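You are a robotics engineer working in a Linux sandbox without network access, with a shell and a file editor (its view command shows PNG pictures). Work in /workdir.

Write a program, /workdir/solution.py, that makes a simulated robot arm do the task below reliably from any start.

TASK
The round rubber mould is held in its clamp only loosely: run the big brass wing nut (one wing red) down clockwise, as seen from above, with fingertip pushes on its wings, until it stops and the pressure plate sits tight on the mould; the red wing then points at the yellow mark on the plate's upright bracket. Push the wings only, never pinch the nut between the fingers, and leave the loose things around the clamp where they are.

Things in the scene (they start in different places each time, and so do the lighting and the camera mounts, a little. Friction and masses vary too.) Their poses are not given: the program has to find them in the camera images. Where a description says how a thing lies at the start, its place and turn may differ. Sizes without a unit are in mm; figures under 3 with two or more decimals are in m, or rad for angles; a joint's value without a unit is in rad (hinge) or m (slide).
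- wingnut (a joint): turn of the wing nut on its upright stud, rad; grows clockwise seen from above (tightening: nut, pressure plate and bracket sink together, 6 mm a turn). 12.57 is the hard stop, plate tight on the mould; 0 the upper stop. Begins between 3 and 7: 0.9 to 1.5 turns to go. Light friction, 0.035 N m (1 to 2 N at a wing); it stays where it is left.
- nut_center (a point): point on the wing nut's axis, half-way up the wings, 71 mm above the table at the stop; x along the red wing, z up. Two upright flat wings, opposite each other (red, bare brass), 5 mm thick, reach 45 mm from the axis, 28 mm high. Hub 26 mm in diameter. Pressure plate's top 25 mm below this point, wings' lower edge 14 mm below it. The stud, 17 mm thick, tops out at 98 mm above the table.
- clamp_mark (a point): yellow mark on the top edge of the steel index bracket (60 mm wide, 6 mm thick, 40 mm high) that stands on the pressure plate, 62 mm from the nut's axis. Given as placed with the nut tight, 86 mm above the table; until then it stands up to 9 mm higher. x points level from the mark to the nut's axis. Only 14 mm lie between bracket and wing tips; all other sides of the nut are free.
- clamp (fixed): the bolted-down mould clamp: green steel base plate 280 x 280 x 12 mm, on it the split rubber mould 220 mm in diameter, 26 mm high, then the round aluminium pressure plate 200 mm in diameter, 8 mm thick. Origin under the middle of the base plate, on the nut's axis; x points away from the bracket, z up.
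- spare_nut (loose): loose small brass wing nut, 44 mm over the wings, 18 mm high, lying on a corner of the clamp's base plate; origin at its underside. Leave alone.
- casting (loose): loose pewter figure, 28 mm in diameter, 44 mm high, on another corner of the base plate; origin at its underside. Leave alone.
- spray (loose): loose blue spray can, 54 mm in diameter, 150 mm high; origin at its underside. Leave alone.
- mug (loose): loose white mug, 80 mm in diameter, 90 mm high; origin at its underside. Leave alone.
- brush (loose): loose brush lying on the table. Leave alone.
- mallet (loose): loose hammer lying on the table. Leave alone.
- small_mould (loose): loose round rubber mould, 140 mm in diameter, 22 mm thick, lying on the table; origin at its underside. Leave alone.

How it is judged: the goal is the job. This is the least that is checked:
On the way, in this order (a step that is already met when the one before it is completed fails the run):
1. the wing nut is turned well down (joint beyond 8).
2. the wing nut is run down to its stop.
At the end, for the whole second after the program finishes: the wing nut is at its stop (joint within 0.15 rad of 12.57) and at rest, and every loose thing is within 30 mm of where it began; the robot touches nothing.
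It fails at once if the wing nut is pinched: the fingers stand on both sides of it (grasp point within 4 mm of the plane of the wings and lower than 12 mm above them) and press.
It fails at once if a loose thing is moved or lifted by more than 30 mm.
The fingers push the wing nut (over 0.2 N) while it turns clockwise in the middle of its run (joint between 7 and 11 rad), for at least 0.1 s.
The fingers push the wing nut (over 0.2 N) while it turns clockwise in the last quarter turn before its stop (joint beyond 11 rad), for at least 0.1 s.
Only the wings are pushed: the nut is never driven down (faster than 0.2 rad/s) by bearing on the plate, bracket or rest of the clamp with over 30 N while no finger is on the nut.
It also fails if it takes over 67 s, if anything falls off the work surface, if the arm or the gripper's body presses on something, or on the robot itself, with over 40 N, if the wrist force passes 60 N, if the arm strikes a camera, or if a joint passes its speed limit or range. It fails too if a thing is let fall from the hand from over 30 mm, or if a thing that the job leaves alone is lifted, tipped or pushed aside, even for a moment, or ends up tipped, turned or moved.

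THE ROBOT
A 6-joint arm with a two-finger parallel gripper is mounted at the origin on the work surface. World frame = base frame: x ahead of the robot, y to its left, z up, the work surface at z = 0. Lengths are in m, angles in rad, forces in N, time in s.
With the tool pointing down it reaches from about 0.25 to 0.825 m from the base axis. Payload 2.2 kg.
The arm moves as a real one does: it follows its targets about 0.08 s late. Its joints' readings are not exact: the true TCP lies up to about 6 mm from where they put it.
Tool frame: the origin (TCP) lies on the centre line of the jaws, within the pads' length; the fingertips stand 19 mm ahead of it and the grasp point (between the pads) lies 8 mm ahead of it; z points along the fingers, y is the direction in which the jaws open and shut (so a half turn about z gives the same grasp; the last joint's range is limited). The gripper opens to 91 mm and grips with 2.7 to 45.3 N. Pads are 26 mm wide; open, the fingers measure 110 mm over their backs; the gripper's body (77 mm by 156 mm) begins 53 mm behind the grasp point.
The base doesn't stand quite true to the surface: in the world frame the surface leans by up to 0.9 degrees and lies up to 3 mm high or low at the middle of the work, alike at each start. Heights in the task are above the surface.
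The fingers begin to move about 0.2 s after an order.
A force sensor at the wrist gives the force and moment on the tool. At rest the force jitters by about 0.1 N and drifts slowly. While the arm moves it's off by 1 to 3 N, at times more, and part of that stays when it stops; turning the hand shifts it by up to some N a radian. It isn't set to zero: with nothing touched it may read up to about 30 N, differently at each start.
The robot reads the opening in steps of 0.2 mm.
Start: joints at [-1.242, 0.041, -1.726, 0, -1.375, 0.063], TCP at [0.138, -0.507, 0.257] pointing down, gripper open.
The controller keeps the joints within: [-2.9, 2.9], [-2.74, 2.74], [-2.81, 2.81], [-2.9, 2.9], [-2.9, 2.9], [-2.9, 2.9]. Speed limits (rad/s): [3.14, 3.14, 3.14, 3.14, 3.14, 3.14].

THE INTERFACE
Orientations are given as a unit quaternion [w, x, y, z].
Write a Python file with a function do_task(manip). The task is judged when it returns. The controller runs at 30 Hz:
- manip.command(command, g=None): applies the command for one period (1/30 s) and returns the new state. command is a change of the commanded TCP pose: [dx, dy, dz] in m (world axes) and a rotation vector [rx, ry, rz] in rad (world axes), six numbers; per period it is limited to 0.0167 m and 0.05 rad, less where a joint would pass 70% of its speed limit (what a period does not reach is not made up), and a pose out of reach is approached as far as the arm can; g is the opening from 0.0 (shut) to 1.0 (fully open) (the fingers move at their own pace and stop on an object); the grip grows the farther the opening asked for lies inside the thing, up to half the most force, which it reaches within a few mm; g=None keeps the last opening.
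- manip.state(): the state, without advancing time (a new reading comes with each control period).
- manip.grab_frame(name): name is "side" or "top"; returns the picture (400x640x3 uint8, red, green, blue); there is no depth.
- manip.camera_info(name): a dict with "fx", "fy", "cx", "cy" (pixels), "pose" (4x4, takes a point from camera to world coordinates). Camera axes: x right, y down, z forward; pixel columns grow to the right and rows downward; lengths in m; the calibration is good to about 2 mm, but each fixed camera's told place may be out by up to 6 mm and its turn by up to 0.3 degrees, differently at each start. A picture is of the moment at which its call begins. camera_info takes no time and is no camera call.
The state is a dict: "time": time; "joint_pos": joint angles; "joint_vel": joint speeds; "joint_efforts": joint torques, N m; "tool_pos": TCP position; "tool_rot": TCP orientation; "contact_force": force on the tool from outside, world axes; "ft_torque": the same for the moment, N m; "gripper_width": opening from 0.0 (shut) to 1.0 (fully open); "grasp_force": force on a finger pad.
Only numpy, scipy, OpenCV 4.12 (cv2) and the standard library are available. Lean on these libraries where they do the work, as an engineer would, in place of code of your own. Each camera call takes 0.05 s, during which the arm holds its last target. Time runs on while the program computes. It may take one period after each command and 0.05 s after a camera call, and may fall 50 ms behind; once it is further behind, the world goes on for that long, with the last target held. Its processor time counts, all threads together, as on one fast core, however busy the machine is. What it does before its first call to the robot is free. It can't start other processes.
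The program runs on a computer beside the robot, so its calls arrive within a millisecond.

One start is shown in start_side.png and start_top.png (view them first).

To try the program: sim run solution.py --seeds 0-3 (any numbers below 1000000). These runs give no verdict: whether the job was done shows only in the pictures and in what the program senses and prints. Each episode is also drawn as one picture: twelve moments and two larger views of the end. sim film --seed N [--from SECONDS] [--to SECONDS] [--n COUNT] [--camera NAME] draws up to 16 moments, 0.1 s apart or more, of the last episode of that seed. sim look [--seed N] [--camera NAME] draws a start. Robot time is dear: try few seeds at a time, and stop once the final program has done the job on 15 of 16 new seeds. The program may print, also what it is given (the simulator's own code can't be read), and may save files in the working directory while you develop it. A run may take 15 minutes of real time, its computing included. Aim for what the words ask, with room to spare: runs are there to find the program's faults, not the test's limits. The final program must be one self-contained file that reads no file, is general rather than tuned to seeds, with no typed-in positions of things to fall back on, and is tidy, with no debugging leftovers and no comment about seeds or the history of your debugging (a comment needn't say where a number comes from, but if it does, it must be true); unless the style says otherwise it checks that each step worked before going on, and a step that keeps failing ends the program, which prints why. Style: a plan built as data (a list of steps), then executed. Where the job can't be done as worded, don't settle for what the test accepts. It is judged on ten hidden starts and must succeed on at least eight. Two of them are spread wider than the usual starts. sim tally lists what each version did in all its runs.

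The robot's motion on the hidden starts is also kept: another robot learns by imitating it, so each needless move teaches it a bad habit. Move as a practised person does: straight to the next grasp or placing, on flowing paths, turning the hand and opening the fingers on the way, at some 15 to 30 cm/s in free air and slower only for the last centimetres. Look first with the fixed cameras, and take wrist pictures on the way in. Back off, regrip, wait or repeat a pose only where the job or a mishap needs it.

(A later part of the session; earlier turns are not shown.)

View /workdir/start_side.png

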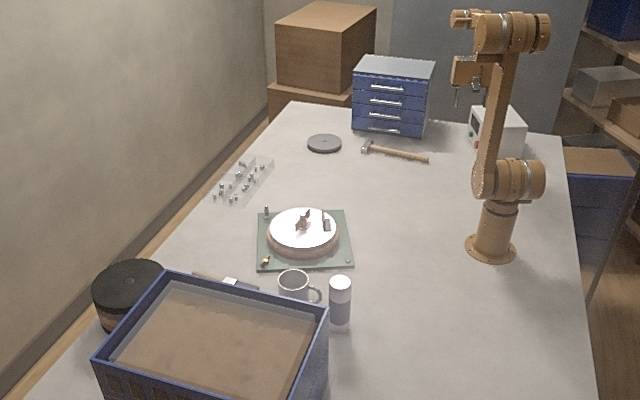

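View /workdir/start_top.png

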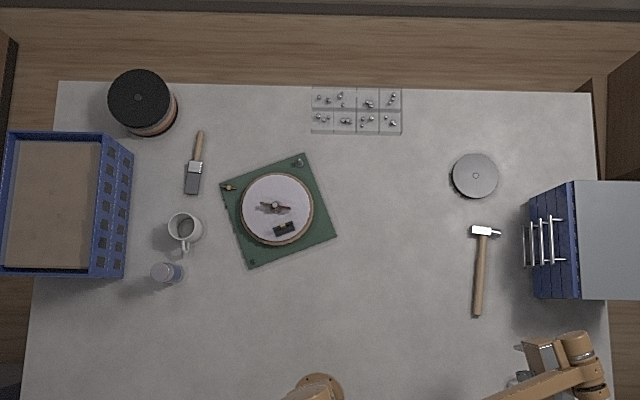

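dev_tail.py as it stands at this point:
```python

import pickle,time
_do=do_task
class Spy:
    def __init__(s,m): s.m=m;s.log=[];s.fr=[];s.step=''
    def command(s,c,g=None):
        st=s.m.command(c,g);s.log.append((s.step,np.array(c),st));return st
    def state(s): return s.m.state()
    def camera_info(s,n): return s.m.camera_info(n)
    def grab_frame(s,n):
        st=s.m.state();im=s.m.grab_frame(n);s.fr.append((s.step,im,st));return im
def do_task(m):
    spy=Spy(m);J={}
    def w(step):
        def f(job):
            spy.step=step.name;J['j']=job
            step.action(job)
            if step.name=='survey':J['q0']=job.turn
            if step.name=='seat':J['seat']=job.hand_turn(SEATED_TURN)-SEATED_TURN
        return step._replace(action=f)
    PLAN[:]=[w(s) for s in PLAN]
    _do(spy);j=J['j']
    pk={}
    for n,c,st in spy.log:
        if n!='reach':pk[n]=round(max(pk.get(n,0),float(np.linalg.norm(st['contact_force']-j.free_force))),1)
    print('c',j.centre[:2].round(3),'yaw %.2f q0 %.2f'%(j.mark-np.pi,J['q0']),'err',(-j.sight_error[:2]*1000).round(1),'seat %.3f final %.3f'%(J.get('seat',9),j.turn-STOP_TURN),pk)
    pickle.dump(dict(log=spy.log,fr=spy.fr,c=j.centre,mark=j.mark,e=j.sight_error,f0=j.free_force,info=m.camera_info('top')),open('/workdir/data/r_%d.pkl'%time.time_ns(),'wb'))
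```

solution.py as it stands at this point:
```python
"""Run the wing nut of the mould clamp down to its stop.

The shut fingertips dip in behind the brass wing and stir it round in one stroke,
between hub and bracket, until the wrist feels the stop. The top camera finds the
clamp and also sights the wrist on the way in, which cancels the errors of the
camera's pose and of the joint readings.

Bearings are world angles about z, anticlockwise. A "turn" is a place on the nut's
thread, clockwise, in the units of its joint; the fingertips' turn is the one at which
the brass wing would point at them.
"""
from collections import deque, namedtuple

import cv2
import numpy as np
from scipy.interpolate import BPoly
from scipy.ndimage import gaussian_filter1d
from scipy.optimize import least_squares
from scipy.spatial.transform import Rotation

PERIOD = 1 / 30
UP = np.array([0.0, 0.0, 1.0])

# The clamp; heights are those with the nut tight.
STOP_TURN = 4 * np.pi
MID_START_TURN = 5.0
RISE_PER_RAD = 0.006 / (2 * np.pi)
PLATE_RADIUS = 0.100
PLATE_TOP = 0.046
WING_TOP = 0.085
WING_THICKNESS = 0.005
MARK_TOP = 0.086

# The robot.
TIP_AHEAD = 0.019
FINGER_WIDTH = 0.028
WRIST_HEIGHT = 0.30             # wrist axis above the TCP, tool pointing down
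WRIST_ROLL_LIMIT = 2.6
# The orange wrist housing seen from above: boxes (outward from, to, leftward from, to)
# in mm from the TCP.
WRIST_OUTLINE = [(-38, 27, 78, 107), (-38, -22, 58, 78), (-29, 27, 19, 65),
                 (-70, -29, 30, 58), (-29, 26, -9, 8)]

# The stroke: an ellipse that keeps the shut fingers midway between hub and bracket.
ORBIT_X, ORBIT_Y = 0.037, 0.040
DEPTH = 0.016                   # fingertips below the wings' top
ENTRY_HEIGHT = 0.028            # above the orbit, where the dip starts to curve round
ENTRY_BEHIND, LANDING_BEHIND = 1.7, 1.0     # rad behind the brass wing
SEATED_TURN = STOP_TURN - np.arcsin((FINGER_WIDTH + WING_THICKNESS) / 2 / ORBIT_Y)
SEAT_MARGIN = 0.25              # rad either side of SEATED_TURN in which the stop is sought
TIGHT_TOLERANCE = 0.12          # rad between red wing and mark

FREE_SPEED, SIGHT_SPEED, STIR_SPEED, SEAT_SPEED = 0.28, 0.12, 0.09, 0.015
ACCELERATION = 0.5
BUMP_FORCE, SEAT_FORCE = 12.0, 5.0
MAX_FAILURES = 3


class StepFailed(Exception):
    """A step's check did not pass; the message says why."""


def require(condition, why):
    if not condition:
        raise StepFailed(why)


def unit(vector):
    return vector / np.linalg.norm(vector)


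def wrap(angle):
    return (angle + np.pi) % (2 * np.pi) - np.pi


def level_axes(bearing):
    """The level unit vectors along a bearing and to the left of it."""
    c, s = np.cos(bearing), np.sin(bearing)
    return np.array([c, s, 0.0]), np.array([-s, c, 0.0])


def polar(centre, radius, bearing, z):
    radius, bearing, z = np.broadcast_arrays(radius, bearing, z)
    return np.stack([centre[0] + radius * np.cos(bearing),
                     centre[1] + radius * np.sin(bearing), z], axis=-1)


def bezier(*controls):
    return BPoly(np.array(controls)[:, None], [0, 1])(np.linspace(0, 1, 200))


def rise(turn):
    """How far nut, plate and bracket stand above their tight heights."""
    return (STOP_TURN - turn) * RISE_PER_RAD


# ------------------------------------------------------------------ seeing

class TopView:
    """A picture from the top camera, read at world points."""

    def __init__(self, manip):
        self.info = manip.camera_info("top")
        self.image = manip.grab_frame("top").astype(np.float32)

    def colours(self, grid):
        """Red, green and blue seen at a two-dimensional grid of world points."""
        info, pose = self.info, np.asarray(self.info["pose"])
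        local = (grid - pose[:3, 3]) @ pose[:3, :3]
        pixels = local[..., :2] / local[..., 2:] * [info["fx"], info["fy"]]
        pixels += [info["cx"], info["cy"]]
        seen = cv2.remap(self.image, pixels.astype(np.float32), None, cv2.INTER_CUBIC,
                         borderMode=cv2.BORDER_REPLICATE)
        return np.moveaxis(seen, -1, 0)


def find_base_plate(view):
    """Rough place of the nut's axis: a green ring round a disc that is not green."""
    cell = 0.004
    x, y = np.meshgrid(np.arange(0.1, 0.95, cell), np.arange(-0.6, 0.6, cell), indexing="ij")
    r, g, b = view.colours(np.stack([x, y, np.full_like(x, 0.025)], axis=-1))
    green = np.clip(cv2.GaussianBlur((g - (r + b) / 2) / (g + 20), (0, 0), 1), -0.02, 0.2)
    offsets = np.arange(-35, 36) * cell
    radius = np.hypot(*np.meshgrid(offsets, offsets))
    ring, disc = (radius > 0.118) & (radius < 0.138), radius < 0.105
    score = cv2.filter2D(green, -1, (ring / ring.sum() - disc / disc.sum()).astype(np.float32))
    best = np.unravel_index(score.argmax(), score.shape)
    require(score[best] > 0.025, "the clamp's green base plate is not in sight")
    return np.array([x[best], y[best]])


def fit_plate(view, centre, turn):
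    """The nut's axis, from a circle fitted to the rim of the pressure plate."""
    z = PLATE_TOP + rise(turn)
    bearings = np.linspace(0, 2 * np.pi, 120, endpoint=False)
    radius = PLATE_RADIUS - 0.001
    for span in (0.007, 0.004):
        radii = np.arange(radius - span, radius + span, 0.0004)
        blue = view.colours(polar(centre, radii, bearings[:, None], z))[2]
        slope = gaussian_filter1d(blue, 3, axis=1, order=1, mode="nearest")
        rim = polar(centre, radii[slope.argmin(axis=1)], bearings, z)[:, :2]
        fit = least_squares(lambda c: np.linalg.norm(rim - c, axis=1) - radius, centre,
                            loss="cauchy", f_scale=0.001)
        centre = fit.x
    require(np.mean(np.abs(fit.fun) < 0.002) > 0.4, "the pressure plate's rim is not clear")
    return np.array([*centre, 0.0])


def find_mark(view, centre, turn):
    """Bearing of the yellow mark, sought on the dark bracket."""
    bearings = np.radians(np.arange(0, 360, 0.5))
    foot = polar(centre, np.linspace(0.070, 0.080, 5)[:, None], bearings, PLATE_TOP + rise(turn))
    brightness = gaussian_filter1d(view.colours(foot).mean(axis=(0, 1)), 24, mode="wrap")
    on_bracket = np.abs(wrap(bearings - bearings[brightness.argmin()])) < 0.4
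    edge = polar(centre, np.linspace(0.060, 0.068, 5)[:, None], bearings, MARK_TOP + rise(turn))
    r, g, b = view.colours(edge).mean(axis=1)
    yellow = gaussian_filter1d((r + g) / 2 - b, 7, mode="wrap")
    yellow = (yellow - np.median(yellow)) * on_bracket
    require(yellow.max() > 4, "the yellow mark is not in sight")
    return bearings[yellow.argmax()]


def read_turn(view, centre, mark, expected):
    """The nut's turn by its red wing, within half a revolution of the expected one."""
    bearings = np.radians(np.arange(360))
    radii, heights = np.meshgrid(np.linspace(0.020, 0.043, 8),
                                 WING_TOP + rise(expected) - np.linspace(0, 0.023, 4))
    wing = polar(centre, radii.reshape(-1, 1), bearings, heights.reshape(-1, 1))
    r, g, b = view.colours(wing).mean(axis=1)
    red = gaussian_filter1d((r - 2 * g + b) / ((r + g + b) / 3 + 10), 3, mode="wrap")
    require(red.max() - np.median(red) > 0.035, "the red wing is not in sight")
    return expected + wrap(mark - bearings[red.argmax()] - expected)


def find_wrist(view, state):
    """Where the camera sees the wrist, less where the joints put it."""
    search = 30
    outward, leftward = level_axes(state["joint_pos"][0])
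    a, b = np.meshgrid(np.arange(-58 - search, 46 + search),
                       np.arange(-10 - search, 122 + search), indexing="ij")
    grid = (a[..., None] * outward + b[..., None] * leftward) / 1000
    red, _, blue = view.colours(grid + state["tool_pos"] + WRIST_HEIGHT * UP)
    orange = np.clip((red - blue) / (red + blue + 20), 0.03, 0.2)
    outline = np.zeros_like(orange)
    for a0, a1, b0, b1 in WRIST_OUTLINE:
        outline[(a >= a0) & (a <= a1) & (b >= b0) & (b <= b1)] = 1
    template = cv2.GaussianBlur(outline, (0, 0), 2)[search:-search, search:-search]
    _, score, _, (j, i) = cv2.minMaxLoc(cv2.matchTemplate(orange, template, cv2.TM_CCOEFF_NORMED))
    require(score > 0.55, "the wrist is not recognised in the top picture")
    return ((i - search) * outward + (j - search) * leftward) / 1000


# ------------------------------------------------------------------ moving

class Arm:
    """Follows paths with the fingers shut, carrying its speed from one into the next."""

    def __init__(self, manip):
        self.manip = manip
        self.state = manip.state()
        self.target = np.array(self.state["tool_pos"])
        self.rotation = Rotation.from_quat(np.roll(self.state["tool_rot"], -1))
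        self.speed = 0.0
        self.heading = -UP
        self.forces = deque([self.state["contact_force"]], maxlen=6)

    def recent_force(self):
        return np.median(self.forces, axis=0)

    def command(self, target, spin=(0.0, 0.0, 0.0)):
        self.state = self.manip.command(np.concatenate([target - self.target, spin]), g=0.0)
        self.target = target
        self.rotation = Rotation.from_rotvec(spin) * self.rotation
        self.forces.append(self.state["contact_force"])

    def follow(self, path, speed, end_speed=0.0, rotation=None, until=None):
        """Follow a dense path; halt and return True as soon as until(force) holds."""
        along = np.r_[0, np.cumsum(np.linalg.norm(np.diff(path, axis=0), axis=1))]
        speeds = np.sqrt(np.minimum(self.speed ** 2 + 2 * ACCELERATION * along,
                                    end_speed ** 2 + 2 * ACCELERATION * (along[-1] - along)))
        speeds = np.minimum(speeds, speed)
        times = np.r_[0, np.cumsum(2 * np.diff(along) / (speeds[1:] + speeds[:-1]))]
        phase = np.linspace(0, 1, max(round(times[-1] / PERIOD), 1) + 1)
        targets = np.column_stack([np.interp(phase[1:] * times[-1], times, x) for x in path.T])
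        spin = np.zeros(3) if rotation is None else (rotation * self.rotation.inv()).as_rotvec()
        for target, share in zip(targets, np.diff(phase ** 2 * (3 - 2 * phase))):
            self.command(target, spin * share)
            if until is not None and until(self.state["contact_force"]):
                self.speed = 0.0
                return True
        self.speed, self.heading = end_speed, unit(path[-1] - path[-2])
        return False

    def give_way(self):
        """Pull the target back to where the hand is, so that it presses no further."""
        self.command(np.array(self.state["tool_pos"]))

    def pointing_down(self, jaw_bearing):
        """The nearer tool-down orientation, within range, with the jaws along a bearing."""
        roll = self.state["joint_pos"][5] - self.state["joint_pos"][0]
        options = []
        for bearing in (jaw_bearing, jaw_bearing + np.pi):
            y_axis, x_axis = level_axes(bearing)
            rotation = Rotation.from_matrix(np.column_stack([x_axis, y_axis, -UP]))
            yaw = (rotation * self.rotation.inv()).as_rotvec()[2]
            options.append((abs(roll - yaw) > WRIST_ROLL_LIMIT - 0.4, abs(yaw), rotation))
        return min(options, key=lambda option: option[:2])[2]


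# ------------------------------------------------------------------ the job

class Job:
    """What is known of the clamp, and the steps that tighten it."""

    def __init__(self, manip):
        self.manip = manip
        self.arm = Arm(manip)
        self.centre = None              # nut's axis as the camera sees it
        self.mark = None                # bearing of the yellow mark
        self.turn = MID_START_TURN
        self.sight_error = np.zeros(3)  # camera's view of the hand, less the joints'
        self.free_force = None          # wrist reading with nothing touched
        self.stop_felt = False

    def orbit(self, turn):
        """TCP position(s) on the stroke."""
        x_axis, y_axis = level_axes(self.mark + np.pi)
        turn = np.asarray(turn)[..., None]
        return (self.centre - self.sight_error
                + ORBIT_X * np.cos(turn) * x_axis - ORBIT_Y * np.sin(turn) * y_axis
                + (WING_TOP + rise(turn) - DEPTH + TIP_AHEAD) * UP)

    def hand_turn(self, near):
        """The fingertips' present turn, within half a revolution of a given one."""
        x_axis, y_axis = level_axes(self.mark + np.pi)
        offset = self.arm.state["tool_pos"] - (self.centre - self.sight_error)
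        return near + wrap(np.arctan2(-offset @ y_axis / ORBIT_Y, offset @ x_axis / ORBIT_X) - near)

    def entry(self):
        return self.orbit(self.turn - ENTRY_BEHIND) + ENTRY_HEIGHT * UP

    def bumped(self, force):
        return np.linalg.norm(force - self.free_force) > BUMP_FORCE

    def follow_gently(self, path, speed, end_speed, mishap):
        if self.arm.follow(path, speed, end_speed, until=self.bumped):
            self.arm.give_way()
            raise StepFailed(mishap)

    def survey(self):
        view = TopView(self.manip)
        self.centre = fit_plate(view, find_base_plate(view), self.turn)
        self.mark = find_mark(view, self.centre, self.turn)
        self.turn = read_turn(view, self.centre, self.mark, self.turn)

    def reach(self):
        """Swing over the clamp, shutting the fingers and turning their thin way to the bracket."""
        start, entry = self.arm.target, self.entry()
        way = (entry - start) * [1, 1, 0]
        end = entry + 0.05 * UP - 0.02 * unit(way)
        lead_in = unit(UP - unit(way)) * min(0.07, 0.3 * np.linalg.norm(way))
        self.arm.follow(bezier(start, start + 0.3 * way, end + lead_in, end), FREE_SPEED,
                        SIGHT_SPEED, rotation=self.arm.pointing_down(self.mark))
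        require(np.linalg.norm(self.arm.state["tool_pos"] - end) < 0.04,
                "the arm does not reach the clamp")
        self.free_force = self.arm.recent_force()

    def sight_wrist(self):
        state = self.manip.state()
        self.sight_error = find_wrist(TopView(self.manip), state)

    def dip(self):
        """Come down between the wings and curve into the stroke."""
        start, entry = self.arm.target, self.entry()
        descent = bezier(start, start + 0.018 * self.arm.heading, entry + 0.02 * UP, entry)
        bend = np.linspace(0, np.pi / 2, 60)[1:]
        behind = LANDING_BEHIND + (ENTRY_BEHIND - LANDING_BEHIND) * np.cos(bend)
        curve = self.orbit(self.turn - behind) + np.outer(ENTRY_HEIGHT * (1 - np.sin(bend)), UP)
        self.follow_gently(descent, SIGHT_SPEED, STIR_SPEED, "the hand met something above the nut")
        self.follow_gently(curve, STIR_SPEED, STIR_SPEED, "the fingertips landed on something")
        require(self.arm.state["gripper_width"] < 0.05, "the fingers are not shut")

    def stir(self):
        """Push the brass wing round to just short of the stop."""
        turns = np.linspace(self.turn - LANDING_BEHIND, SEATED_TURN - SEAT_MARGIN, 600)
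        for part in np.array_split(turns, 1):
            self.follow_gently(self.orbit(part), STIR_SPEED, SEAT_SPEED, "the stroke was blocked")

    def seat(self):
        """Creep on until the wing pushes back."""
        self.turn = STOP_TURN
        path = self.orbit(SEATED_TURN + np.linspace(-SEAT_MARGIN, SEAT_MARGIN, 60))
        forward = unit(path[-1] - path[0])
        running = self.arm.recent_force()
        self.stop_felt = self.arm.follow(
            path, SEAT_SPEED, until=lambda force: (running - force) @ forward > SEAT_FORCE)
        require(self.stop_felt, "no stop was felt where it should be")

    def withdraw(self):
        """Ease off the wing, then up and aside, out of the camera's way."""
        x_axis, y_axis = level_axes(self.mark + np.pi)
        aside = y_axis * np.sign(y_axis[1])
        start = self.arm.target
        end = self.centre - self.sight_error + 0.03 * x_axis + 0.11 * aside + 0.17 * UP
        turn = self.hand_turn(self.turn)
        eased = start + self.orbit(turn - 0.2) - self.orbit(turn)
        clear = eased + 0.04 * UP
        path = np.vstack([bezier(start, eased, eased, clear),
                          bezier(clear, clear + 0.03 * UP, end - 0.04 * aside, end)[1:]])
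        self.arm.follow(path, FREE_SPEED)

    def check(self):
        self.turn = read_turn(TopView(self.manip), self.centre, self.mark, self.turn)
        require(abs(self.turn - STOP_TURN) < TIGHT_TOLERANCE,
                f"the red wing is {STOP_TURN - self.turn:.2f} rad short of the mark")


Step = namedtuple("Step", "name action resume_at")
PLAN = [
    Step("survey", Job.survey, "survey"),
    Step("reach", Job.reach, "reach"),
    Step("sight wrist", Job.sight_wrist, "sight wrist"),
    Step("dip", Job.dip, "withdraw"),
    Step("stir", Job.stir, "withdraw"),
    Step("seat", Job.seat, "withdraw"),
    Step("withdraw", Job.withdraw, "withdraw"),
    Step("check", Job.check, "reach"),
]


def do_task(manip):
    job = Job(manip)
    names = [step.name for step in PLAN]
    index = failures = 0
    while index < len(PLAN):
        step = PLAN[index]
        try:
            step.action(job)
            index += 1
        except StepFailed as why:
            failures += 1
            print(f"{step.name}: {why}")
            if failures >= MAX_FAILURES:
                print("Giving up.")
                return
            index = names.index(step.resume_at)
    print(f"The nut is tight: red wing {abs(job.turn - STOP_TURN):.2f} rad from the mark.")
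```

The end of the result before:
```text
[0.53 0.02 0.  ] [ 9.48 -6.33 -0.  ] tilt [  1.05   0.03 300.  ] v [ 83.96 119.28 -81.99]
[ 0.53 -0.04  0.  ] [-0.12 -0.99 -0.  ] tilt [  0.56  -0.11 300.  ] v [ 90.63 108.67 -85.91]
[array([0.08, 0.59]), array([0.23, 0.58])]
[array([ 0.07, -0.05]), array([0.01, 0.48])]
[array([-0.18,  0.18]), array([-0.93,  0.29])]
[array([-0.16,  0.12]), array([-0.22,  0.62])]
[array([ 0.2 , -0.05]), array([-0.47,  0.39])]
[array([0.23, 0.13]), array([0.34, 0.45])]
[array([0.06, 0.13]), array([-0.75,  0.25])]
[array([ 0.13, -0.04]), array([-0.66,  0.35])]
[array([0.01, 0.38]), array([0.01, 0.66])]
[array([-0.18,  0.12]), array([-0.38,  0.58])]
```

```bash
cd /workdir; python3 - <<'E'
s=open('solution.py').read()
def rep(a,b):
    global s
    assert s.count(a)==1,a
    s=s.replace(a,b)
rep('''def rise(turn):''','''def tool_rotation(state):
    return Rotation.from_quat(np.roll(state["tool_rot"], -1))


def rise(turn):''')
rep('''Rotation.from_quat(np.roll(self.state["tool_rot"], -1))''','tool_rotation(self.state)')
rep('''    red, _, blue = view.colours(grid + state["tool_pos"] + WRIST_HEIGHT * UP)
''','''    wrist = state["tool_pos"] + tool_rotation(state).apply([0, 0, -WRIST_BEHIND])
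    red, _, blue = view.colours(wrist + grid)
''')
rep('WRIST_HEIGHT = 0.30             # wrist axis above the TCP, tool pointing down','WRIST_BEHIND = 0.30             # from the TCP back to the wrist axis')
rep('# in mm from the TCP.','# in mm from the tool\'s centre line.')
rep('WRIST_ROLL_LIMIT = 2.6','WRIST_ROLL_LIMIT = 2.7')
rep('''    def pointing_down(self, jaw_bearing):
        """The nearer tool-down orientation, within range, with the jaws along a bearing."""
        roll = self.state["joint_pos"][5] - self.state["joint_pos"][0]
''','''    def pointing_down(self, place, jaw_bearing):
        """The nearer tool-down orientation in range at a place, jaws along a bearing."""
        swing = np.arctan2(place[1], place[0]) - np.arctan2(self.target[1], self.target[0])
        roll = self.state["joint_pos"][5] + swing
''')
rep('WRIST_ROLL_LIMIT - 0.4','WRIST_ROLL_LIMIT')
rep('self.arm.pointing_down(self.mark)','self.arm.pointing_down(end, self.mark)')
rep('''    def bumped(self, force):
        return np.linalg.norm(force - self.free_force) > BUMP_FORCE

    def follow_gently(self, path, speed, end_speed, mishap):
        if self.arm.follow(path, speed, end_speed, until=self.bumped):
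''','''    def follow_gently(self, path, speed, end_speed, mishap):
        """Follow a path near the nut, counting the turn pushed and yielding to any bump."""
        def bumped(force):
            self.turn = max(self.turn, self.hand_turn(self.turn - LANDING_BEHIND))
            return np.linalg.norm(force - self.free_force) > BUMP_FORCE

        if self.arm.follow(path, speed, end_speed, until=bumped):
''')
rep('''    def follow_gently(self, path, speed, end_speed, mishap):
        """Follow a path near the nut, counting the turn pushed and yielding to any bump."""
        def bumped(force):
            self.turn = max(self.turn, self.hand_turn(self.turn - LANDING_BEHIND))
            return np.linalg.norm(force - self.free_force) > BUMP_FORCE

        if self.arm.follow(path, speed, end_speed, until=bumped):
''','''    def bumped(self, force):
        return np.linalg.norm(force - self.free_force) > BUMP_FORCE

    def follow_gently(self, path, speed, end_speed, mishap):
        if self.arm.follow(path, speed, end_speed, until=self.bumped):
''')
rep('''        for part in np.array_split(turns, 1):
            self.follow_gently(self.orbit(part), STIR_SPEED, SEAT_SPEED, "the stroke was blocked")
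''','''        try:
            self.follow_gently(self.orbit(turns), STIR_SPEED, SEAT_SPEED, "the stroke was blocked")
        finally:
            self.turn = max(self.turn, np.interp(self.arm.progress, [0, 1], turns[[0, -1]]) + LEAD)
''')
rep('''        self.heading = -UP
''','''        self.heading = -UP
        self.progress = 0.0     # share of the latest path that has been covered
''')
rep('''        targets = np.column_stack([np.interp(phase[1:] * times[-1], times, x) for x in path.T])
''','''        covered = np.interp(phase[1:] * times[-1], times, along)
        targets = np.column_stack([np.interp(covered, along, x) for x in path.T])
''')
rep('''        for target, share in zip(targets, np.diff(phase ** 2 * (3 - 2 * phase))):
            self.command(target, spin * share)
''','''        spins = np.outer(np.diff(phase ** 2 * (3 - 2 * phase)), spin)
        for target, spin, distance in zip(targets, spins, covered):
            self.command(target, spin)
            self.progress = distance / along[-1]
''')
rep('''SEATED_TURN = STOP_TURN - np.arcsin((FINGER_WIDTH + WING_THICKNESS) / 2 / ORBIT_Y)
''','''LEAD = np.arcsin((FINGER_WIDTH + WING_THICKNESS) / 2 / ORBIT_Y)     # of wing over fingers
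SEATED_TURN = STOP_TURN - LEAD
''')
rep('''        self.turn = STOP_TURN
        path''','''        path''')
rep('''        self.turn = read_turn(TopView(self.manip), self.centre, self.mark, self.turn)
        require(abs(self.turn - STOP_TURN) < TIGHT_TOLERANCE,
                f"the red wing is {STOP_TURN - self.turn:.2f} rad short of the mark")
''','''        """The red wing must point at the mark, and the stop must have been felt."""
        self.turn = read_turn(TopView(self.manip), self.centre, self.mark, self.turn)
        if not self.stop_felt and self.turn > STOP_TURN + TIGHT_TOLERANCE:
            self.turn -= 2 * np.pi      # it ran freely past the mark: a revolution to go
        require(abs(self.turn - STOP_TURN) < TIGHT_TOLERANCE,
                f"the red wing is {abs(self.turn - STOP_TURN):.2f} rad from the mark")
        require(self.stop_felt, "the stop has not been felt")
''')
a=s.index('Step = namedtuple')
s=s[:a]+'''# After a failed step the plan goes on at resume_at; None ends it.
Step = namedtuple("Step", "name action resume_at")
PLAN = [
    Step("survey", Job.survey, "survey"),
    Step("reach", Job.reach, None),
    Step("sight wrist", Job.sight_wrist, "sight wrist"),
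    Step("dip", Job.dip, "withdraw"),
    Step("stir", Job.stir, "withdraw"),
    Step("seat", Job.seat, "withdraw"),
    Step("withdraw", Job.withdraw, None),
    Step("check", Job.check, "reach"),
]


def do_task(manip):
    job = Job(manip)
    names = [step.name for step in PLAN]
    failures = Counter()
    index = 0
    while index < len(PLAN):
        step = PLAN[index]
        try:
            step.action(job)
            index += 1
        except StepFailed as why:
            print(f"{step.name} failed: {why}")
            failures[step.name] += 1
            if step.resume_at is None or failures[step.name] >= MAX_FAILURES:
                if step.resume_at == "withdraw":
                    job.withdraw()
                print("Giving up.")
                return
            index = names.index(step.resume_at)
    print(f"The nut is tight: red wing {abs(job.turn - STOP_TURN):.2f} rad from the mark.")
'''
rep('from collections import deque, namedtuple','from collections import Counter, deque, namedtuple')
open('solution.py','w').write(s)
E
cat solution.py dev_tail.py > dev.py; sim run dev.py --seeds 3-8 | grep -v -e drawn -e printed
```

```text
seed 3: ran (9.82 s)
  peaks (forces smoothed over 0.04 s; joint_speed as a share of its limit): {'wrist_N': 8.83, 'joint_speed': 0.23}
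    The nut is tight: red wing 0.03 rad from the mark.
    c [ 0.552 -0.141] yaw 0.10 q0 5.61 err [3.7 3.3] seat 0.019 final -0.026 {'dip': 3.0, 'stir': 4.3, 'seat': 8.4, 'withdraw': 9.7}
seed 4: ran (9.95 s)
  peaks (forces smoothed over 0.04 s; joint_speed as a share of its limit): {'wrist_N': 7.14, 'joint_speed': 0.33}
    The nut is tight: red wing 0.04 rad from the mark.
    c [ 0.556 -0.072] yaw -0.48 q0 6.80 err [ 9.9 -1.6] seat 0.125 final 0.044 {'dip': 3.0, 'stir': 3.5, 'seat': 7.3, 'withdraw': 8.0}
seed 5: ran (10.68 s)
  peaks (forces smoothed over 0.04 s; joint_speed as a share of its limit): {'wrist_N': 6.25, 'joint_speed': 0.34}
    The nut is tight: red wing 0.01 rad from the mark.
    c [0.492 0.127] yaw -0.25 q0 4.97 err [4.4 2.5] seat 0.035 final 0.009 {'dip': 2.9, 'stir': 4.4, 'seat': 7.3, 'withdraw': 7.2}
seed 6: ran (10.52 s)
  peaks (forces smoothed over 0.04 s; joint_speed as a share of its limit): {'wrist_N': 7.82, 'joint_speed': 0.31}
    The nut is tight: red wing 0.03 rad from the mark.
    c [0.484 0.024] yaw -0.13 q0 4.69 err [6.9 1.5] seat 0.041 final 0.026 {'dip': 2.0, 'stir': 3.5, 'seat': 7.6, 'withdraw': 8.7}
seed 7: ran (11.18 s)
  peaks (forces smoothed over 0.04 s; joint_speed as a share of its limit): {'wrist_N': 7.17, 'joint_speed': 0.34}
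    The nut is tight: red wing 0.02 rad from the mark.
    c [0.477 0.046] yaw -0.31 q0 3.07 err [3.9 2.1] seat 0.060 final -0.017 {'dip': 2.4, 'stir': 4.8, 'seat': 7.1, 'withdraw': 7.0}
seed 8: ran (11.45 s)
  peaks (forces smoothed over 0.04 s; joint_speed as a share of its limit): {'wrist_N': 7.7, 'joint_speed': 0.23}
    The nut is tight: red wing 0.04 rad from the mark.
    c [0.525 0.181] yaw 0.36 q0 3.52 err [5.3 6.8] seat 0.032 final 0.044 {'dip': 2.2, 'stir': 3.8, 'seat': 7.2, 'withdraw': 8.1}
6 run
```

```bash
cd /workdir; python3 - <<'E'
s=open('solution.py').read()
def rep(a,b):
    global s
    assert s.count(a)==1,a
    s=s.replace(a,b)
rep('''SEATED_TURN = STOP_TURN - LEAD
SEAT_MARGIN = 0.25              # rad either side of SEATED_TURN in which the stop is sought
''','''SEAT_FROM, SEAT_TO = STOP_TURN - LEAD - 0.17, STOP_TURN - LEAD + 0.38   # the stop is sought here
''')
rep('SEATED_TURN - SEAT_MARGIN, 600','SEAT_FROM, 600')
rep('SEATED_TURN + np.linspace(-SEAT_MARGIN, SEAT_MARGIN, 60)','np.linspace(SEAT_FROM, SEAT_TO, 60)')
open('solution.py','w').write(s)
E
sed -i 's/SEATED_TURN/(STOP_TURN-LEAD)/g' dev_tail.py
sed "s/if step.name=='survey':J\['q0'\]=job.turn/if step.name=='survey':J['q0']=job.turn;job.turn+=2*np.pi/" dev_tail.py | cat solution.py - > fa.py
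sed "s/if step.name=='survey':J\['q0'\]=job.turn/J.setdefault('q0',job.turn)\n            if step.name=='sight wrist' and 'x' not in J:J['x']=1;job.sight_error=job.sight_error+np.array([.013,0,0])/" dev_tail.py | cat solution.py - > fb.py
sim run fa.py --seeds 0; sim run fb.py --seeds 2
```

```text
seed 0: ran (14.92 s)
  peaks (forces smoothed over 0.04 s; joint_speed as a share of its limit): {'wrist_N': 7.34, 'joint_speed': 0.38}
  printed:
    seat failed: no stop was felt where it should be
    check failed: the red wing is 5.76 rad from the mark
    The nut is tight: red wing 0.02 rad from the mark.
    c [ 0.529 -0.041] yaw -0.58 q0 3.53 err [1.  0.1] seat 0.081 final -0.017 {'dip': 3.0, 'stir': 4.0, 'seat': 6.4, 'withdraw': 7.0}
seed 0 drawn, picture: /workdir/pics/film_35_0.png
1 run
seed 2: ran (13.82 s)
  peaks (forces smoothed over 0.04 s; joint_speed as a share of its limit): {'wrist_N': 8.83, 'joint_speed': 0.35}
  printed:
    stir failed: the stroke was blocked
    check failed: the red wing is 3.02 rad from the mark
    The nut is tight: red wing 0.00 rad from the mark.
    c [0.551 0.026] yaw -0.49 q0 5.69 err [-0.1  1. ] seat 0.045 final 0.000 {'dip': 3.9, 'stir': 13.7, 'withdraw': 9.6, 'seat': 7.4}
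seed 2 drawn, picture: /workdir/pics/film_36_2.png
1 run
```

```bash
cd /workdir; sed -n 1,62p solution.py; sed -n '/^class Arm/,$p' solution.py; awk 'length>100' solution.py
```

```bash
cd /workdir; sim run solution.py --seeds 500-507 | grep -v printed
```

```text
"""Run the wing nut of the mould clamp down to its stop.

The shut fingertips dip in behind the brass wing and stir it round in one stroke,
between hub and bracket, until the wrist feels the stop. The top camera finds the
clamp and also sights the wrist on the way in, which cancels the errors of the
camera's pose and of the joint readings.

Bearings are world angles about z, anticlockwise. A "turn" is a place on the nut's
thread, clockwise, in the units of its joint; the fingertips' turn is the one at which
the brass wing would point at them.
"""
from collections import Counter, deque, namedtuple

import cv2
import numpy as np
from scipy.interpolate import BPoly
from scipy.ndimage import gaussian_filter1d
from scipy.optimize import least_squares
from scipy.spatial.transform import Rotation

PERIOD = 1 / 30
UP = np.array([0.0, 0.0, 1.0])

# The clamp; heights are those with the nut tight.
STOP_TURN = 4 * np.pi
MID_START_TURN = 5.0
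RISE_PER_RAD = 0.006 / (2 * np.pi)
PLATE_RADIUS = 0.100
PLATE_TOP = 0.046
WING_TOP = 0.085
WING_THICKNESS = 0.005
MARK_TOP = 0.086

# The robot.
TIP_AHEAD = 0.019
FINGER_WIDTH = 0.028
WRIST_BEHIND = 0.30             # from the TCP back to the wrist axis
WRIST_ROLL_LIMIT = 2.7
# The orange wrist housing seen from above: boxes (outward from, to, leftward from, to)
# in mm from the tool's centre line.
WRIST_OUTLINE = [(-38, 27, 78, 107), (-38, -22, 58, 78), (-29, 27, 19, 65),
                 (-70, -29, 30, 58), (-29, 26, -9, 8)]

# The stroke: an ellipse that keeps the shut fingers midway between hub and bracket.
ORBIT_X, ORBIT_Y = 0.037, 0.040
DEPTH = 0.016                   # fingertips below the wings' top
ENTRY_HEIGHT = 0.028            # above the orbit, where the dip starts to curve round
ENTRY_BEHIND, LANDING_BEHIND = 1.7, 1.0     # rad behind the brass wing
LEAD = np.arcsin((FINGER_WIDTH + WING_THICKNESS) / 2 / ORBIT_Y)     # of wing over fingers
SEAT_FROM, SEAT_TO = STOP_TURN - LEAD - 0.17, STOP_TURN - LEAD + 0.38   # the stop is sought here
TIGHT_TOLERANCE = 0.12          # rad between red wing and mark

FREE_SPEED, SIGHT_SPEED, STIR_SPEED, SEAT_SPEED = 0.28, 0.12, 0.09, 0.015
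ACCELERATION = 0.5
BUMP_FORCE, SEAT_FORCE = 12.0, 5.0
MAX_FAILURES = 3


class StepFailed(Exception):
    """A step's check did not pass; the message says why."""


class Arm:
    """Follows paths with the fingers shut, carrying its speed from one into the next."""

    def __init__(self, manip):
        self.manip = manip
        self.state = manip.state()
        self.target = np.array(self.state["tool_pos"])
        self.rotation = tool_rotation(self.state)
        self.speed = 0.0
        self.heading = -UP
        self.progress = 0.0     # share of the latest path that has been covered
        self.forces = deque([self.state["contact_force"]], maxlen=6)

    def recent_force(self):
        return np.median(self.forces, axis=0)

    def command(self, target, spin=(0.0, 0.0, 0.0)):
        self.state = self.manip.command(np.concatenate([target - self.target, spin]), g=0.0)
        self.target = target
        self.rotation = Rotation.from_rotvec(spin) * self.rotation
        self.forces.append(self.state["contact_force"])

    def follow(self, path, speed, end_speed=0.0, rotation=None, until=None):
        """Follow a dense path; halt and return True as soon as until(force) holds."""
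        along = np.r_[0, np.cumsum(np.linalg.norm(np.diff(path, axis=0), axis=1))]
        speeds = np.sqrt(np.minimum(self.speed ** 2 + 2 * ACCELERATION * along,
                                    end_speed ** 2 + 2 * ACCELERATION * (along[-1] - along)))
        speeds = np.minimum(speeds, speed)
        times = np.r_[0, np.cumsum(2 * np.diff(along) / (speeds[1:] + speeds[:-1]))]
        phase = np.linspace(0, 1, max(round(times[-1] / PERIOD), 1) + 1)
        covered = np.interp(phase[1:] * times[-1], times, along)
        targets = np.column_stack([np.interp(covered, along, x) for x in path.T])
        spin = np.zeros(3) if rotation is None else (rotation * self.rotation.inv()).as_rotvec()
        spins = np.outer(np.diff(phase ** 2 * (3 - 2 * phase)), spin)
        for target, spin, distance in zip(targets, spins, covered):
            self.command(target, spin)
            self.progress = distance / along[-1]
            if until is not None and until(self.state["contact_force"]):
                self.speed = 0.0
                return True
        self.speed, self.heading = end_speed, unit(path[-1] - path[-2])
        return False

    def give_way(self):
        """Pull the target back to where the hand is, so that it presses no further."""
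        self.command(np.array(self.state["tool_pos"]))

    def pointing_down(self, place, jaw_bearing):
        """The nearer tool-down orientation in range at a place, jaws along a bearing."""
        swing = np.arctan2(place[1], place[0]) - np.arctan2(self.target[1], self.target[0])
        roll = self.state["joint_pos"][5] + swing
        options = []
        for bearing in (jaw_bearing, jaw_bearing + np.pi):
            y_axis, x_axis = level_axes(bearing)
            rotation = Rotation.from_matrix(np.column_stack([x_axis, y_axis, -UP]))
            yaw = (rotation * self.rotation.inv()).as_rotvec()[2]
            options.append((abs(roll - yaw) > WRIST_ROLL_LIMIT, abs(yaw), rotation))
        return min(options, key=lambda option: option[:2])[2]


# ------------------------------------------------------------------ the job

class Job:
    """What is known of the clamp, and the steps that tighten it."""

    def __init__(self, manip):
        self.manip = manip
        self.arm = Arm(manip)
        self.centre = None              # nut's axis as the camera sees it
        self.mark = None                # bearing of the yellow mark
        self.turn = MID_START_TURN
        self.sight_error = np.zeros(3)  # camera's view of the hand, less the joints'
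        self.free_force = None          # wrist reading with nothing touched
        self.stop_felt = False

    def orbit(self, turn):
        """TCP position(s) on the stroke."""
        x_axis, y_axis = level_axes(self.mark + np.pi)
        turn = np.asarray(turn)[..., None]
        return (self.centre - self.sight_error
                + ORBIT_X * np.cos(turn) * x_axis - ORBIT_Y * np.sin(turn) * y_axis
                + (WING_TOP + rise(turn) - DEPTH + TIP_AHEAD) * UP)

    def hand_turn(self, near):
        """The fingertips' present turn, within half a revolution of a given one."""
        x_axis, y_axis = level_axes(self.mark + np.pi)
        offset = self.arm.state["tool_pos"] - (self.centre - self.sight_error)
        return near + wrap(np.arctan2(-offset @ y_axis / ORBIT_Y, offset @ x_axis / ORBIT_X) - near)

    def entry(self):
        return self.orbit(self.turn - ENTRY_BEHIND) + ENTRY_HEIGHT * UP

    def bumped(self, force):
        return np.linalg.norm(force - self.free_force) > BUMP_FORCE

    def follow_gently(self, path, speed, end_speed, mishap):
        if self.arm.follow(path, speed, end_speed, until=self.bumped):
            self.arm.give_way()
            raise StepFailed(mishap)

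    def survey(self):
        view = TopView(self.manip)
        self.centre = fit_plate(view, find_base_plate(view), self.turn)
        self.mark = find_mark(view, self.centre, self.turn)
        self.turn = read_turn(view, self.centre, self.mark, self.turn)

    def reach(self):
        """Swing over the clamp, shutting the fingers and turning their thin way to the bracket."""
        start, entry = self.arm.target, self.entry()
        way = (entry - start) * [1, 1, 0]
        end = entry + 0.05 * UP - 0.02 * unit(way)
        lead_in = unit(UP - unit(way)) * min(0.07, 0.3 * np.linalg.norm(way))
        self.arm.follow(bezier(start, start + 0.3 * way, end + lead_in, end), FREE_SPEED,
                        SIGHT_SPEED, rotation=self.arm.pointing_down(end, self.mark))
        require(np.linalg.norm(self.arm.state["tool_pos"] - end) < 0.04,
                "the arm does not reach the clamp")
        self.free_force = self.arm.recent_force()

    def sight_wrist(self):
        state = self.manip.state()
        self.sight_error = find_wrist(TopView(self.manip), state)

    def dip(self):
        """Come down between the wings and curve into the stroke."""
        start, entry = self.arm.target, self.entry()
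        descent = bezier(start, start + 0.018 * self.arm.heading, entry + 0.02 * UP, entry)
        bend = np.linspace(0, np.pi / 2, 60)[1:]
        behind = LANDING_BEHIND + (ENTRY_BEHIND - LANDING_BEHIND) * np.cos(bend)
        curve = self.orbit(self.turn - behind) + np.outer(ENTRY_HEIGHT * (1 - np.sin(bend)), UP)
        self.follow_gently(descent, SIGHT_SPEED, STIR_SPEED, "the hand met something above the nut")
        self.follow_gently(curve, STIR_SPEED, STIR_SPEED, "the fingertips landed on something")
        require(self.arm.state["gripper_width"] < 0.05, "the fingers are not shut")

    def stir(self):
        """Push the brass wing round to just short of the stop."""
        turns = np.linspace(self.turn - LANDING_BEHIND, SEAT_FROM, 600)
        try:
            self.follow_gently(self.orbit(turns), STIR_SPEED, SEAT_SPEED, "the stroke was blocked")
        finally:
            self.turn = max(self.turn, np.interp(self.arm.progress, [0, 1], turns[[0, -1]]) + LEAD)

    def seat(self):
        """Creep on until the wing pushes back."""
        path = self.orbit(np.linspace(SEAT_FROM, SEAT_TO, 60))
        forward = unit(path[-1] - path[0])
        running = self.arm.recent_force()
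        self.stop_felt = self.arm.follow(
            path, SEAT_SPEED, until=lambda force: (running - force) @ forward > SEAT_FORCE)
        require(self.stop_felt, "no stop was felt where it should be")

    def withdraw(self):
        """Ease off the wing, then up and aside, out of the camera's way."""
        x_axis, y_axis = level_axes(self.mark + np.pi)
        aside = y_axis * np.sign(y_axis[1])
        start = self.arm.target
        end = self.centre - self.sight_error + 0.03 * x_axis + 0.11 * aside + 0.17 * UP
        turn = self.hand_turn(self.turn)
        eased = start + self.orbit(turn - 0.2) - self.orbit(turn)
        clear = eased + 0.04 * UP
        path = np.vstack([bezier(start, eased, eased, clear),
                          bezier(clear, clear + 0.03 * UP, end - 0.04 * aside, end)[1:]])
        self.arm.follow(path, FREE_SPEED)

    def check(self):
        """The red wing must point at the mark, and the stop must have been felt."""
        self.turn = read_turn(TopView(self.manip), self.centre, self.mark, self.turn)
        if not self.stop_felt and self.turn > STOP_TURN + TIGHT_TOLERANCE:
            self.turn -= 2 * np.pi      # it ran freely past the mark: a revolution to go
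        require(abs(self.turn - STOP_TURN) < TIGHT_TOLERANCE,
                f"the red wing is {abs(self.turn - STOP_TURN):.2f} rad from the mark")
        require(self.stop_felt, "the stop has not been felt")


# After a failed step the plan goes on at resume_at; None ends it.
Step = namedtuple("Step", "name action resume_at")
PLAN = [
    Step("survey", Job.survey, "survey"),
    Step("reach", Job.reach, None),
    Step("sight wrist", Job.sight_wrist, "sight wrist"),
    Step("dip", Job.dip, "withdraw"),
    Step("stir", Job.stir, "withdraw"),
    Step("seat", Job.seat, "withdraw"),
    Step("withdraw", Job.withdraw, None),
    Step("check", Job.check, "reach"),
]


def do_task(manip):
    job = Job(manip)
    names = [step.name for step in PLAN]
    failures = Counter()
    index = 0
    while index < len(PLAN):
        step = PLAN[index]
        try:
            step.action(job)
            index += 1
        except StepFailed as why:
            print(f"{step.name} failed: {why}")
            failures[step.name] += 1
            if step.resume_at is None or failures[step.name] >= MAX_FAILURES:
                if step.resume_at == "withdraw":
                    job.withdraw()
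                print("Giving up.")
                return
            index = names.index(step.resume_at)
    print(f"The nut is tight: red wing {abs(job.turn - STOP_TURN):.2f} rad from the mark.")
```

```text
seed 500: ran (10.85 s)
  peaks (forces smoothed over 0.04 s; joint_speed as a share of its limit): {'wrist_N': 6.38, 'joint_speed': 0.28}
    The nut is tight: red wing 0.01 rad from the mark.
seed 501: ran (10.85 s)
  peaks (forces smoothed over 0.04 s; joint_speed as a share of its limit): {'wrist_N': 7.73, 'joint_speed': 0.23}
    The nut is tight: red wing 0.01 rad from the mark.
seed 502: ran (10.85 s)
  peaks (forces smoothed over 0.04 s; joint_speed as a share of its limit): {'wrist_N': 6.32, 'joint_speed': 0.27}
    The nut is tight: red wing 0.04 rad from the mark.
seed 503: ran (10.35 s)
  peaks (forces smoothed over 0.04 s; joint_speed as a share of its limit): {'wrist_N': 7.1, 'joint_speed': 0.25}
    The nut is tight: red wing 0.01 rad from the mark.
seed 504: ran (10.65 s)
  peaks (forces smoothed over 0.04 s; joint_speed as a share of its limit): {'wrist_N': 9.25, 'joint_speed': 0.2}
    The nut is tight: red wing 0.04 rad from the mark.
seed 505: ran (10.58 s)
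  peaks (forces smoothed over 0.04 s; joint_speed as a share of its limit): {'wrist_N': 8.55, 'joint_speed': 0.24}
    The nut is tight: red wing 0.03 rad from the mark.
seed 506: ran (9.95 s)
  peaks (forces smoothed over 0.04 s; joint_speed as a share of its limit): {'wrist_N': 6.8, 'joint_speed': 0.28}
    The nut is tight: red wing 0.03 rad from the mark.
seed 507: ran (10.18 s)
  peaks (forces smoothed over 0.04 s; joint_speed as a share of its limit): {'wrist_N': 8.04, 'joint_speed': 0.27}
    The nut is tight: red wing 0.01 rad from the mark.
seed 500 drawn, picture: /workdir/pics/film_44_500.png
seed 501 drawn, picture: /workdir/pics/film_44_501.png
seed 502 drawn, picture: /workdir/pics/film_44_502.png
seed 503 drawn, picture: /workdir/pics/film_44_503.png
seed 504 drawn, picture: /workdir/pics/film_44_504.png
seed 505 drawn, picture: /workdir/pics/film_44_505.png
seed 506 drawn, picture: /workdir/pics/film_44_506.png
seed 507 drawn, picture: /workdir/pics/film_44_507.png
8 run
```

```bash
cd /workdir; sim run solution.py --seeds 508-515 | grep -v -e printed -e drawn; sim film --seed 505 --from 2.6 --to 9.6 --n 16 --camera side; python3 - <<'E'
import cv2,glob,numpy as np
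L=[]
for s in range(500,516):
    im=cv2.imread(sorted(glob.glob(f'pics/film_*_{s}.png'))[-1]);L.append(cv2.resize(im[675+70:675+340,120:480],None,fx=1.35,fy=1.35,interpolation=cv2.INTER_CUBIC))
cv2.imwrite('pics/t.png',np.vstack([np.hstack(L[i:i+4]) for i in range(0,16,4)]))
E
sim tally
```

View /workdir/pics/t.png

```text
seed 508: ran (10.95 s)
  peaks (forces smoothed over 0.04 s; joint_speed as a share of its limit): {'wrist_N': 7.4, 'joint_speed': 0.34}
    The nut is tight: red wing 0.05 rad from the mark.
seed 509: ran (10.45 s)
  peaks (forces smoothed over 0.04 s; joint_speed as a share of its limit): {'wrist_N': 8.15, 'joint_speed': 0.25}
    The nut is tight: red wing 0.06 rad from the mark.
seed 510: ran (10.65 s)
  peaks (forces smoothed over 0.04 s; joint_speed as a share of its limit): {'wrist_N': 6.09, 'joint_speed': 0.27}
    The nut is tight: red wing 0.03 rad from the mark.
seed 511: ran (10.62 s)
  peaks (forces smoothed over 0.04 s; joint_speed as a share of its limit): {'wrist_N': 8.84, 'joint_speed': 0.21}
    The nut is tight: red wing 0.01 rad from the mark.
seed 512: ran (10.32 s)
  peaks (forces smoothed over 0.04 s; joint_speed as a share of its limit): {'wrist_N': 7.42, 'joint_speed': 0.33}
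    The nut is tight: red wing 0.00 rad from the mark.
seed 513: ran (10.65 s)
  peaks (forces smoothed over 0.04 s; joint_speed as a share of its limit): {'wrist_N': 6.23, 'joint_speed': 0.3}
    The nut is tight: red wing 0.00 rad from the mark.
seed 514: ran (11.08 s)
  peaks (forces smoothed over 0.04 s; joint_speed as a share of its limit): {'wrist_N': 6.36, 'joint_speed': 0.3}
    The nut is tight: red wing 0.00 rad from the mark.
seed 515: ran (10.78 s)
  peaks (forces smoothed over 0.04 s; joint_speed as a share of its limit): {'wrist_N': 8.06, 'joint_speed': 0.2}
    The nut is tight: red wing 0.01 rad from the mark.
8 run
picture: /workdir/pics/part_1_505.png
version 1, grab.py: 16 runs, on seeds 0-15; peak wrist force 0 N, highest fall 0 mm, largest shift of a thing to be left alone 0 mm
version 2, probe.py: 1 runs, on seeds 0; peak wrist force 13 N, highest fall 0 mm, largest shift of a thing to be left alone 0 mm
version 3, probe.py: 9 runs, on seeds 1-9; peak wrist force 12 N, highest fall 0 mm, largest shift of a thing to be left alone 0 mm
version 4, dev.py: 2 runs, on seeds 0-1; peak wrist force 9 N, highest fall 0 mm, largest shift of a thing to be left alone 0 mm
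version 5, dev.py: 6 runs, on seeds 3-8; peak wrist force 9 N, highest fall 0 mm, largest shift of a thing to be left alone 0 mm
version 6, fa.py: 1 runs, on seeds 0; peak wrist force 7 N, highest fall 0 mm, largest shift of a thing to be left alone 0 mm
version 7, fb.py: 1 runs, on seeds 2; peak wrist force 9 N, highest fall 0 mm, largest shift of a thing to be left alone 0 mm
version 8, solution.py as it stands: 16 runs, on seeds 500-515; peak wrist force 9 N, highest fall 0 mm, largest shift of a thing to be left alone 0 mm
```

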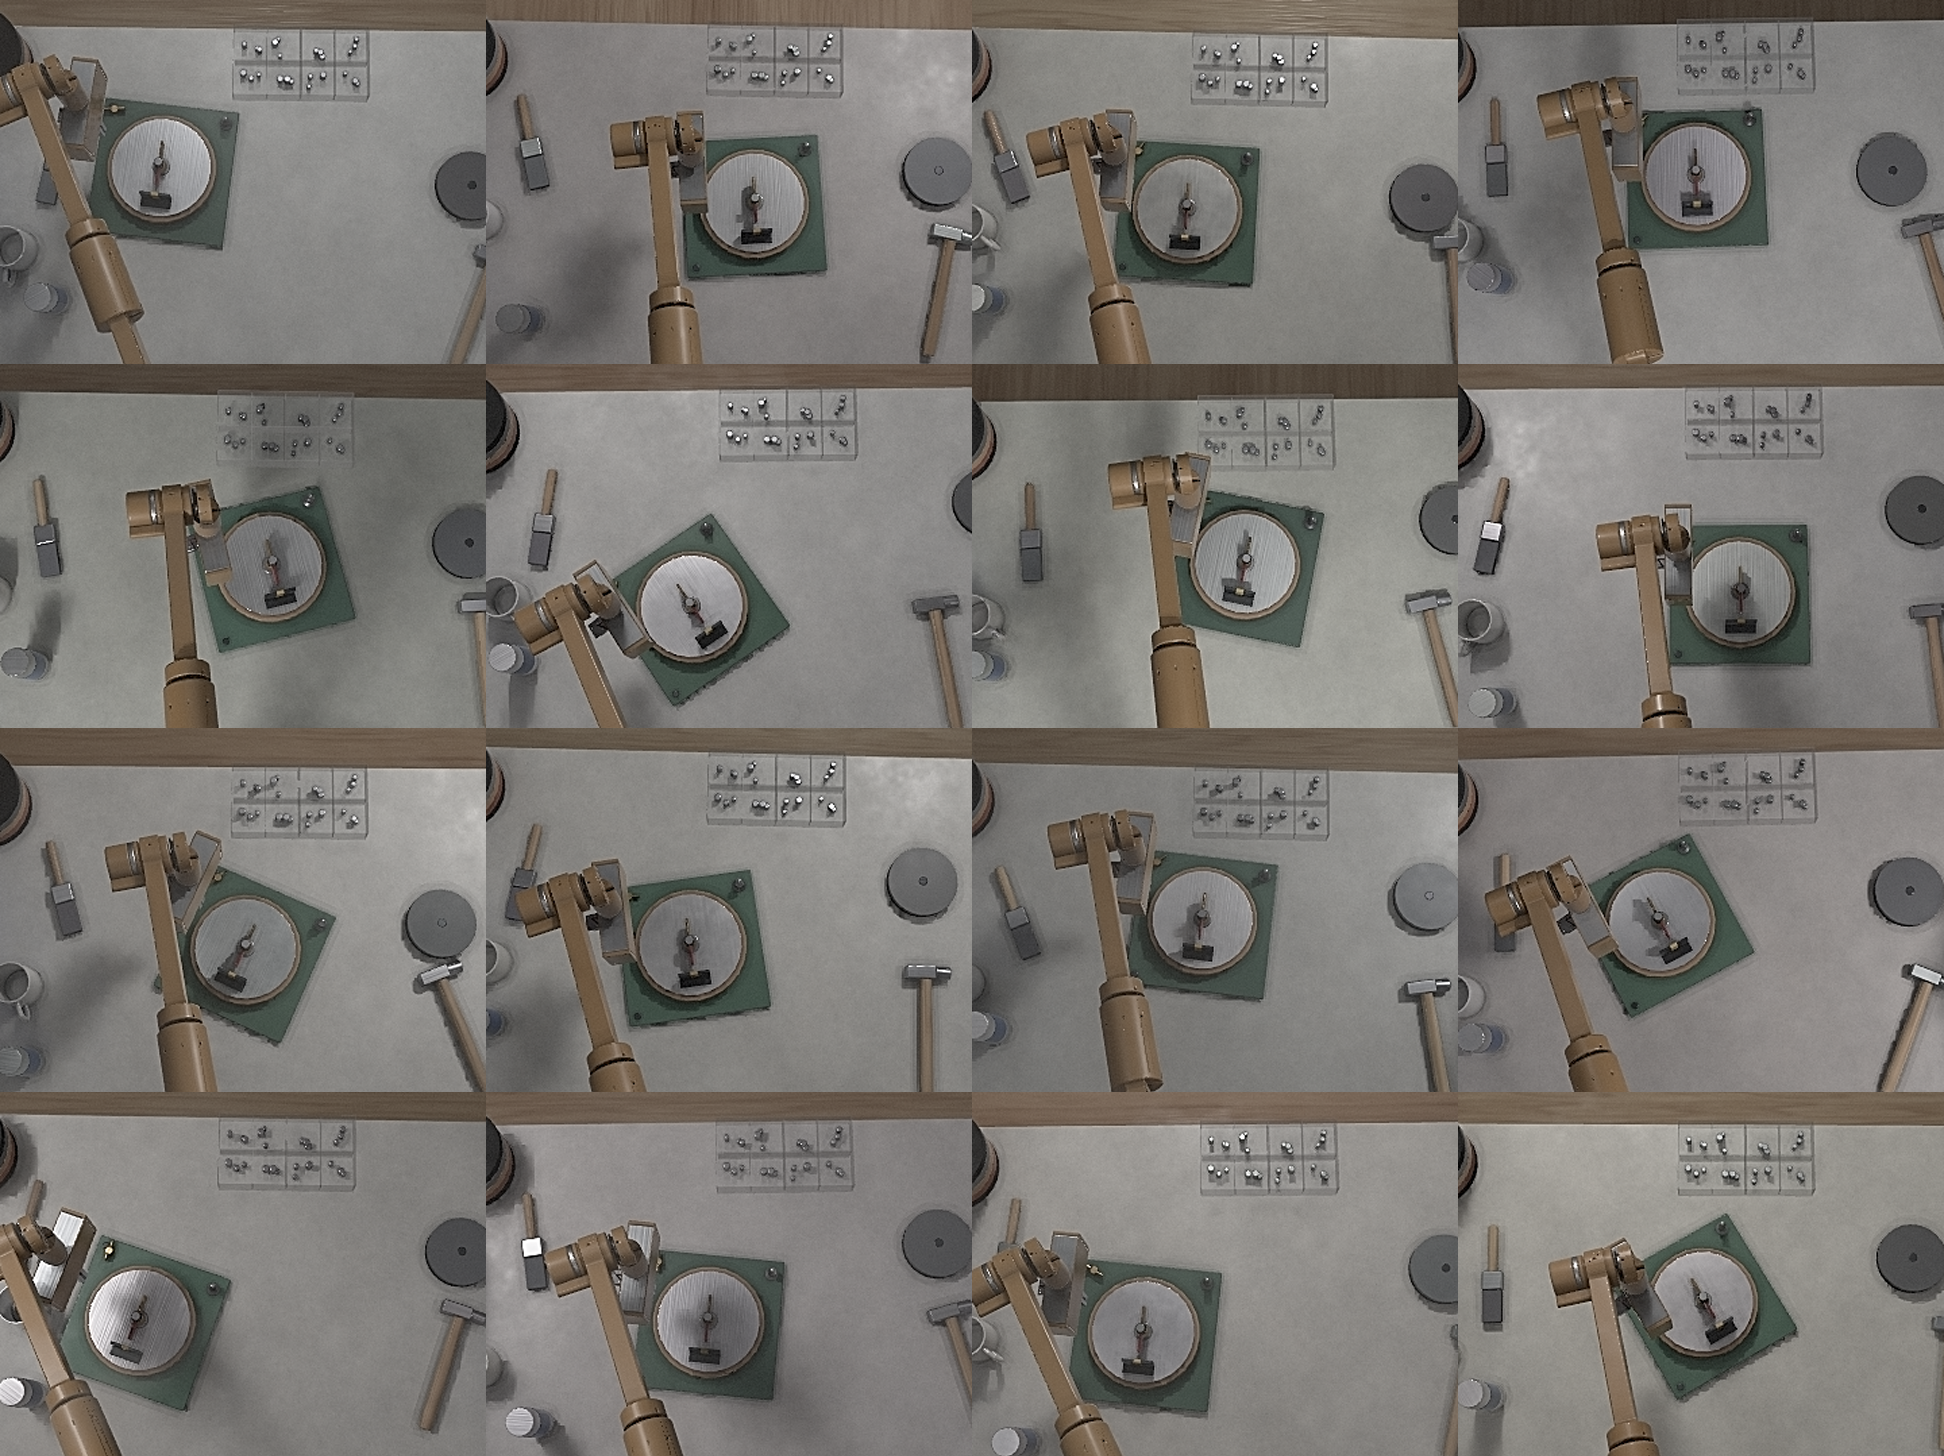

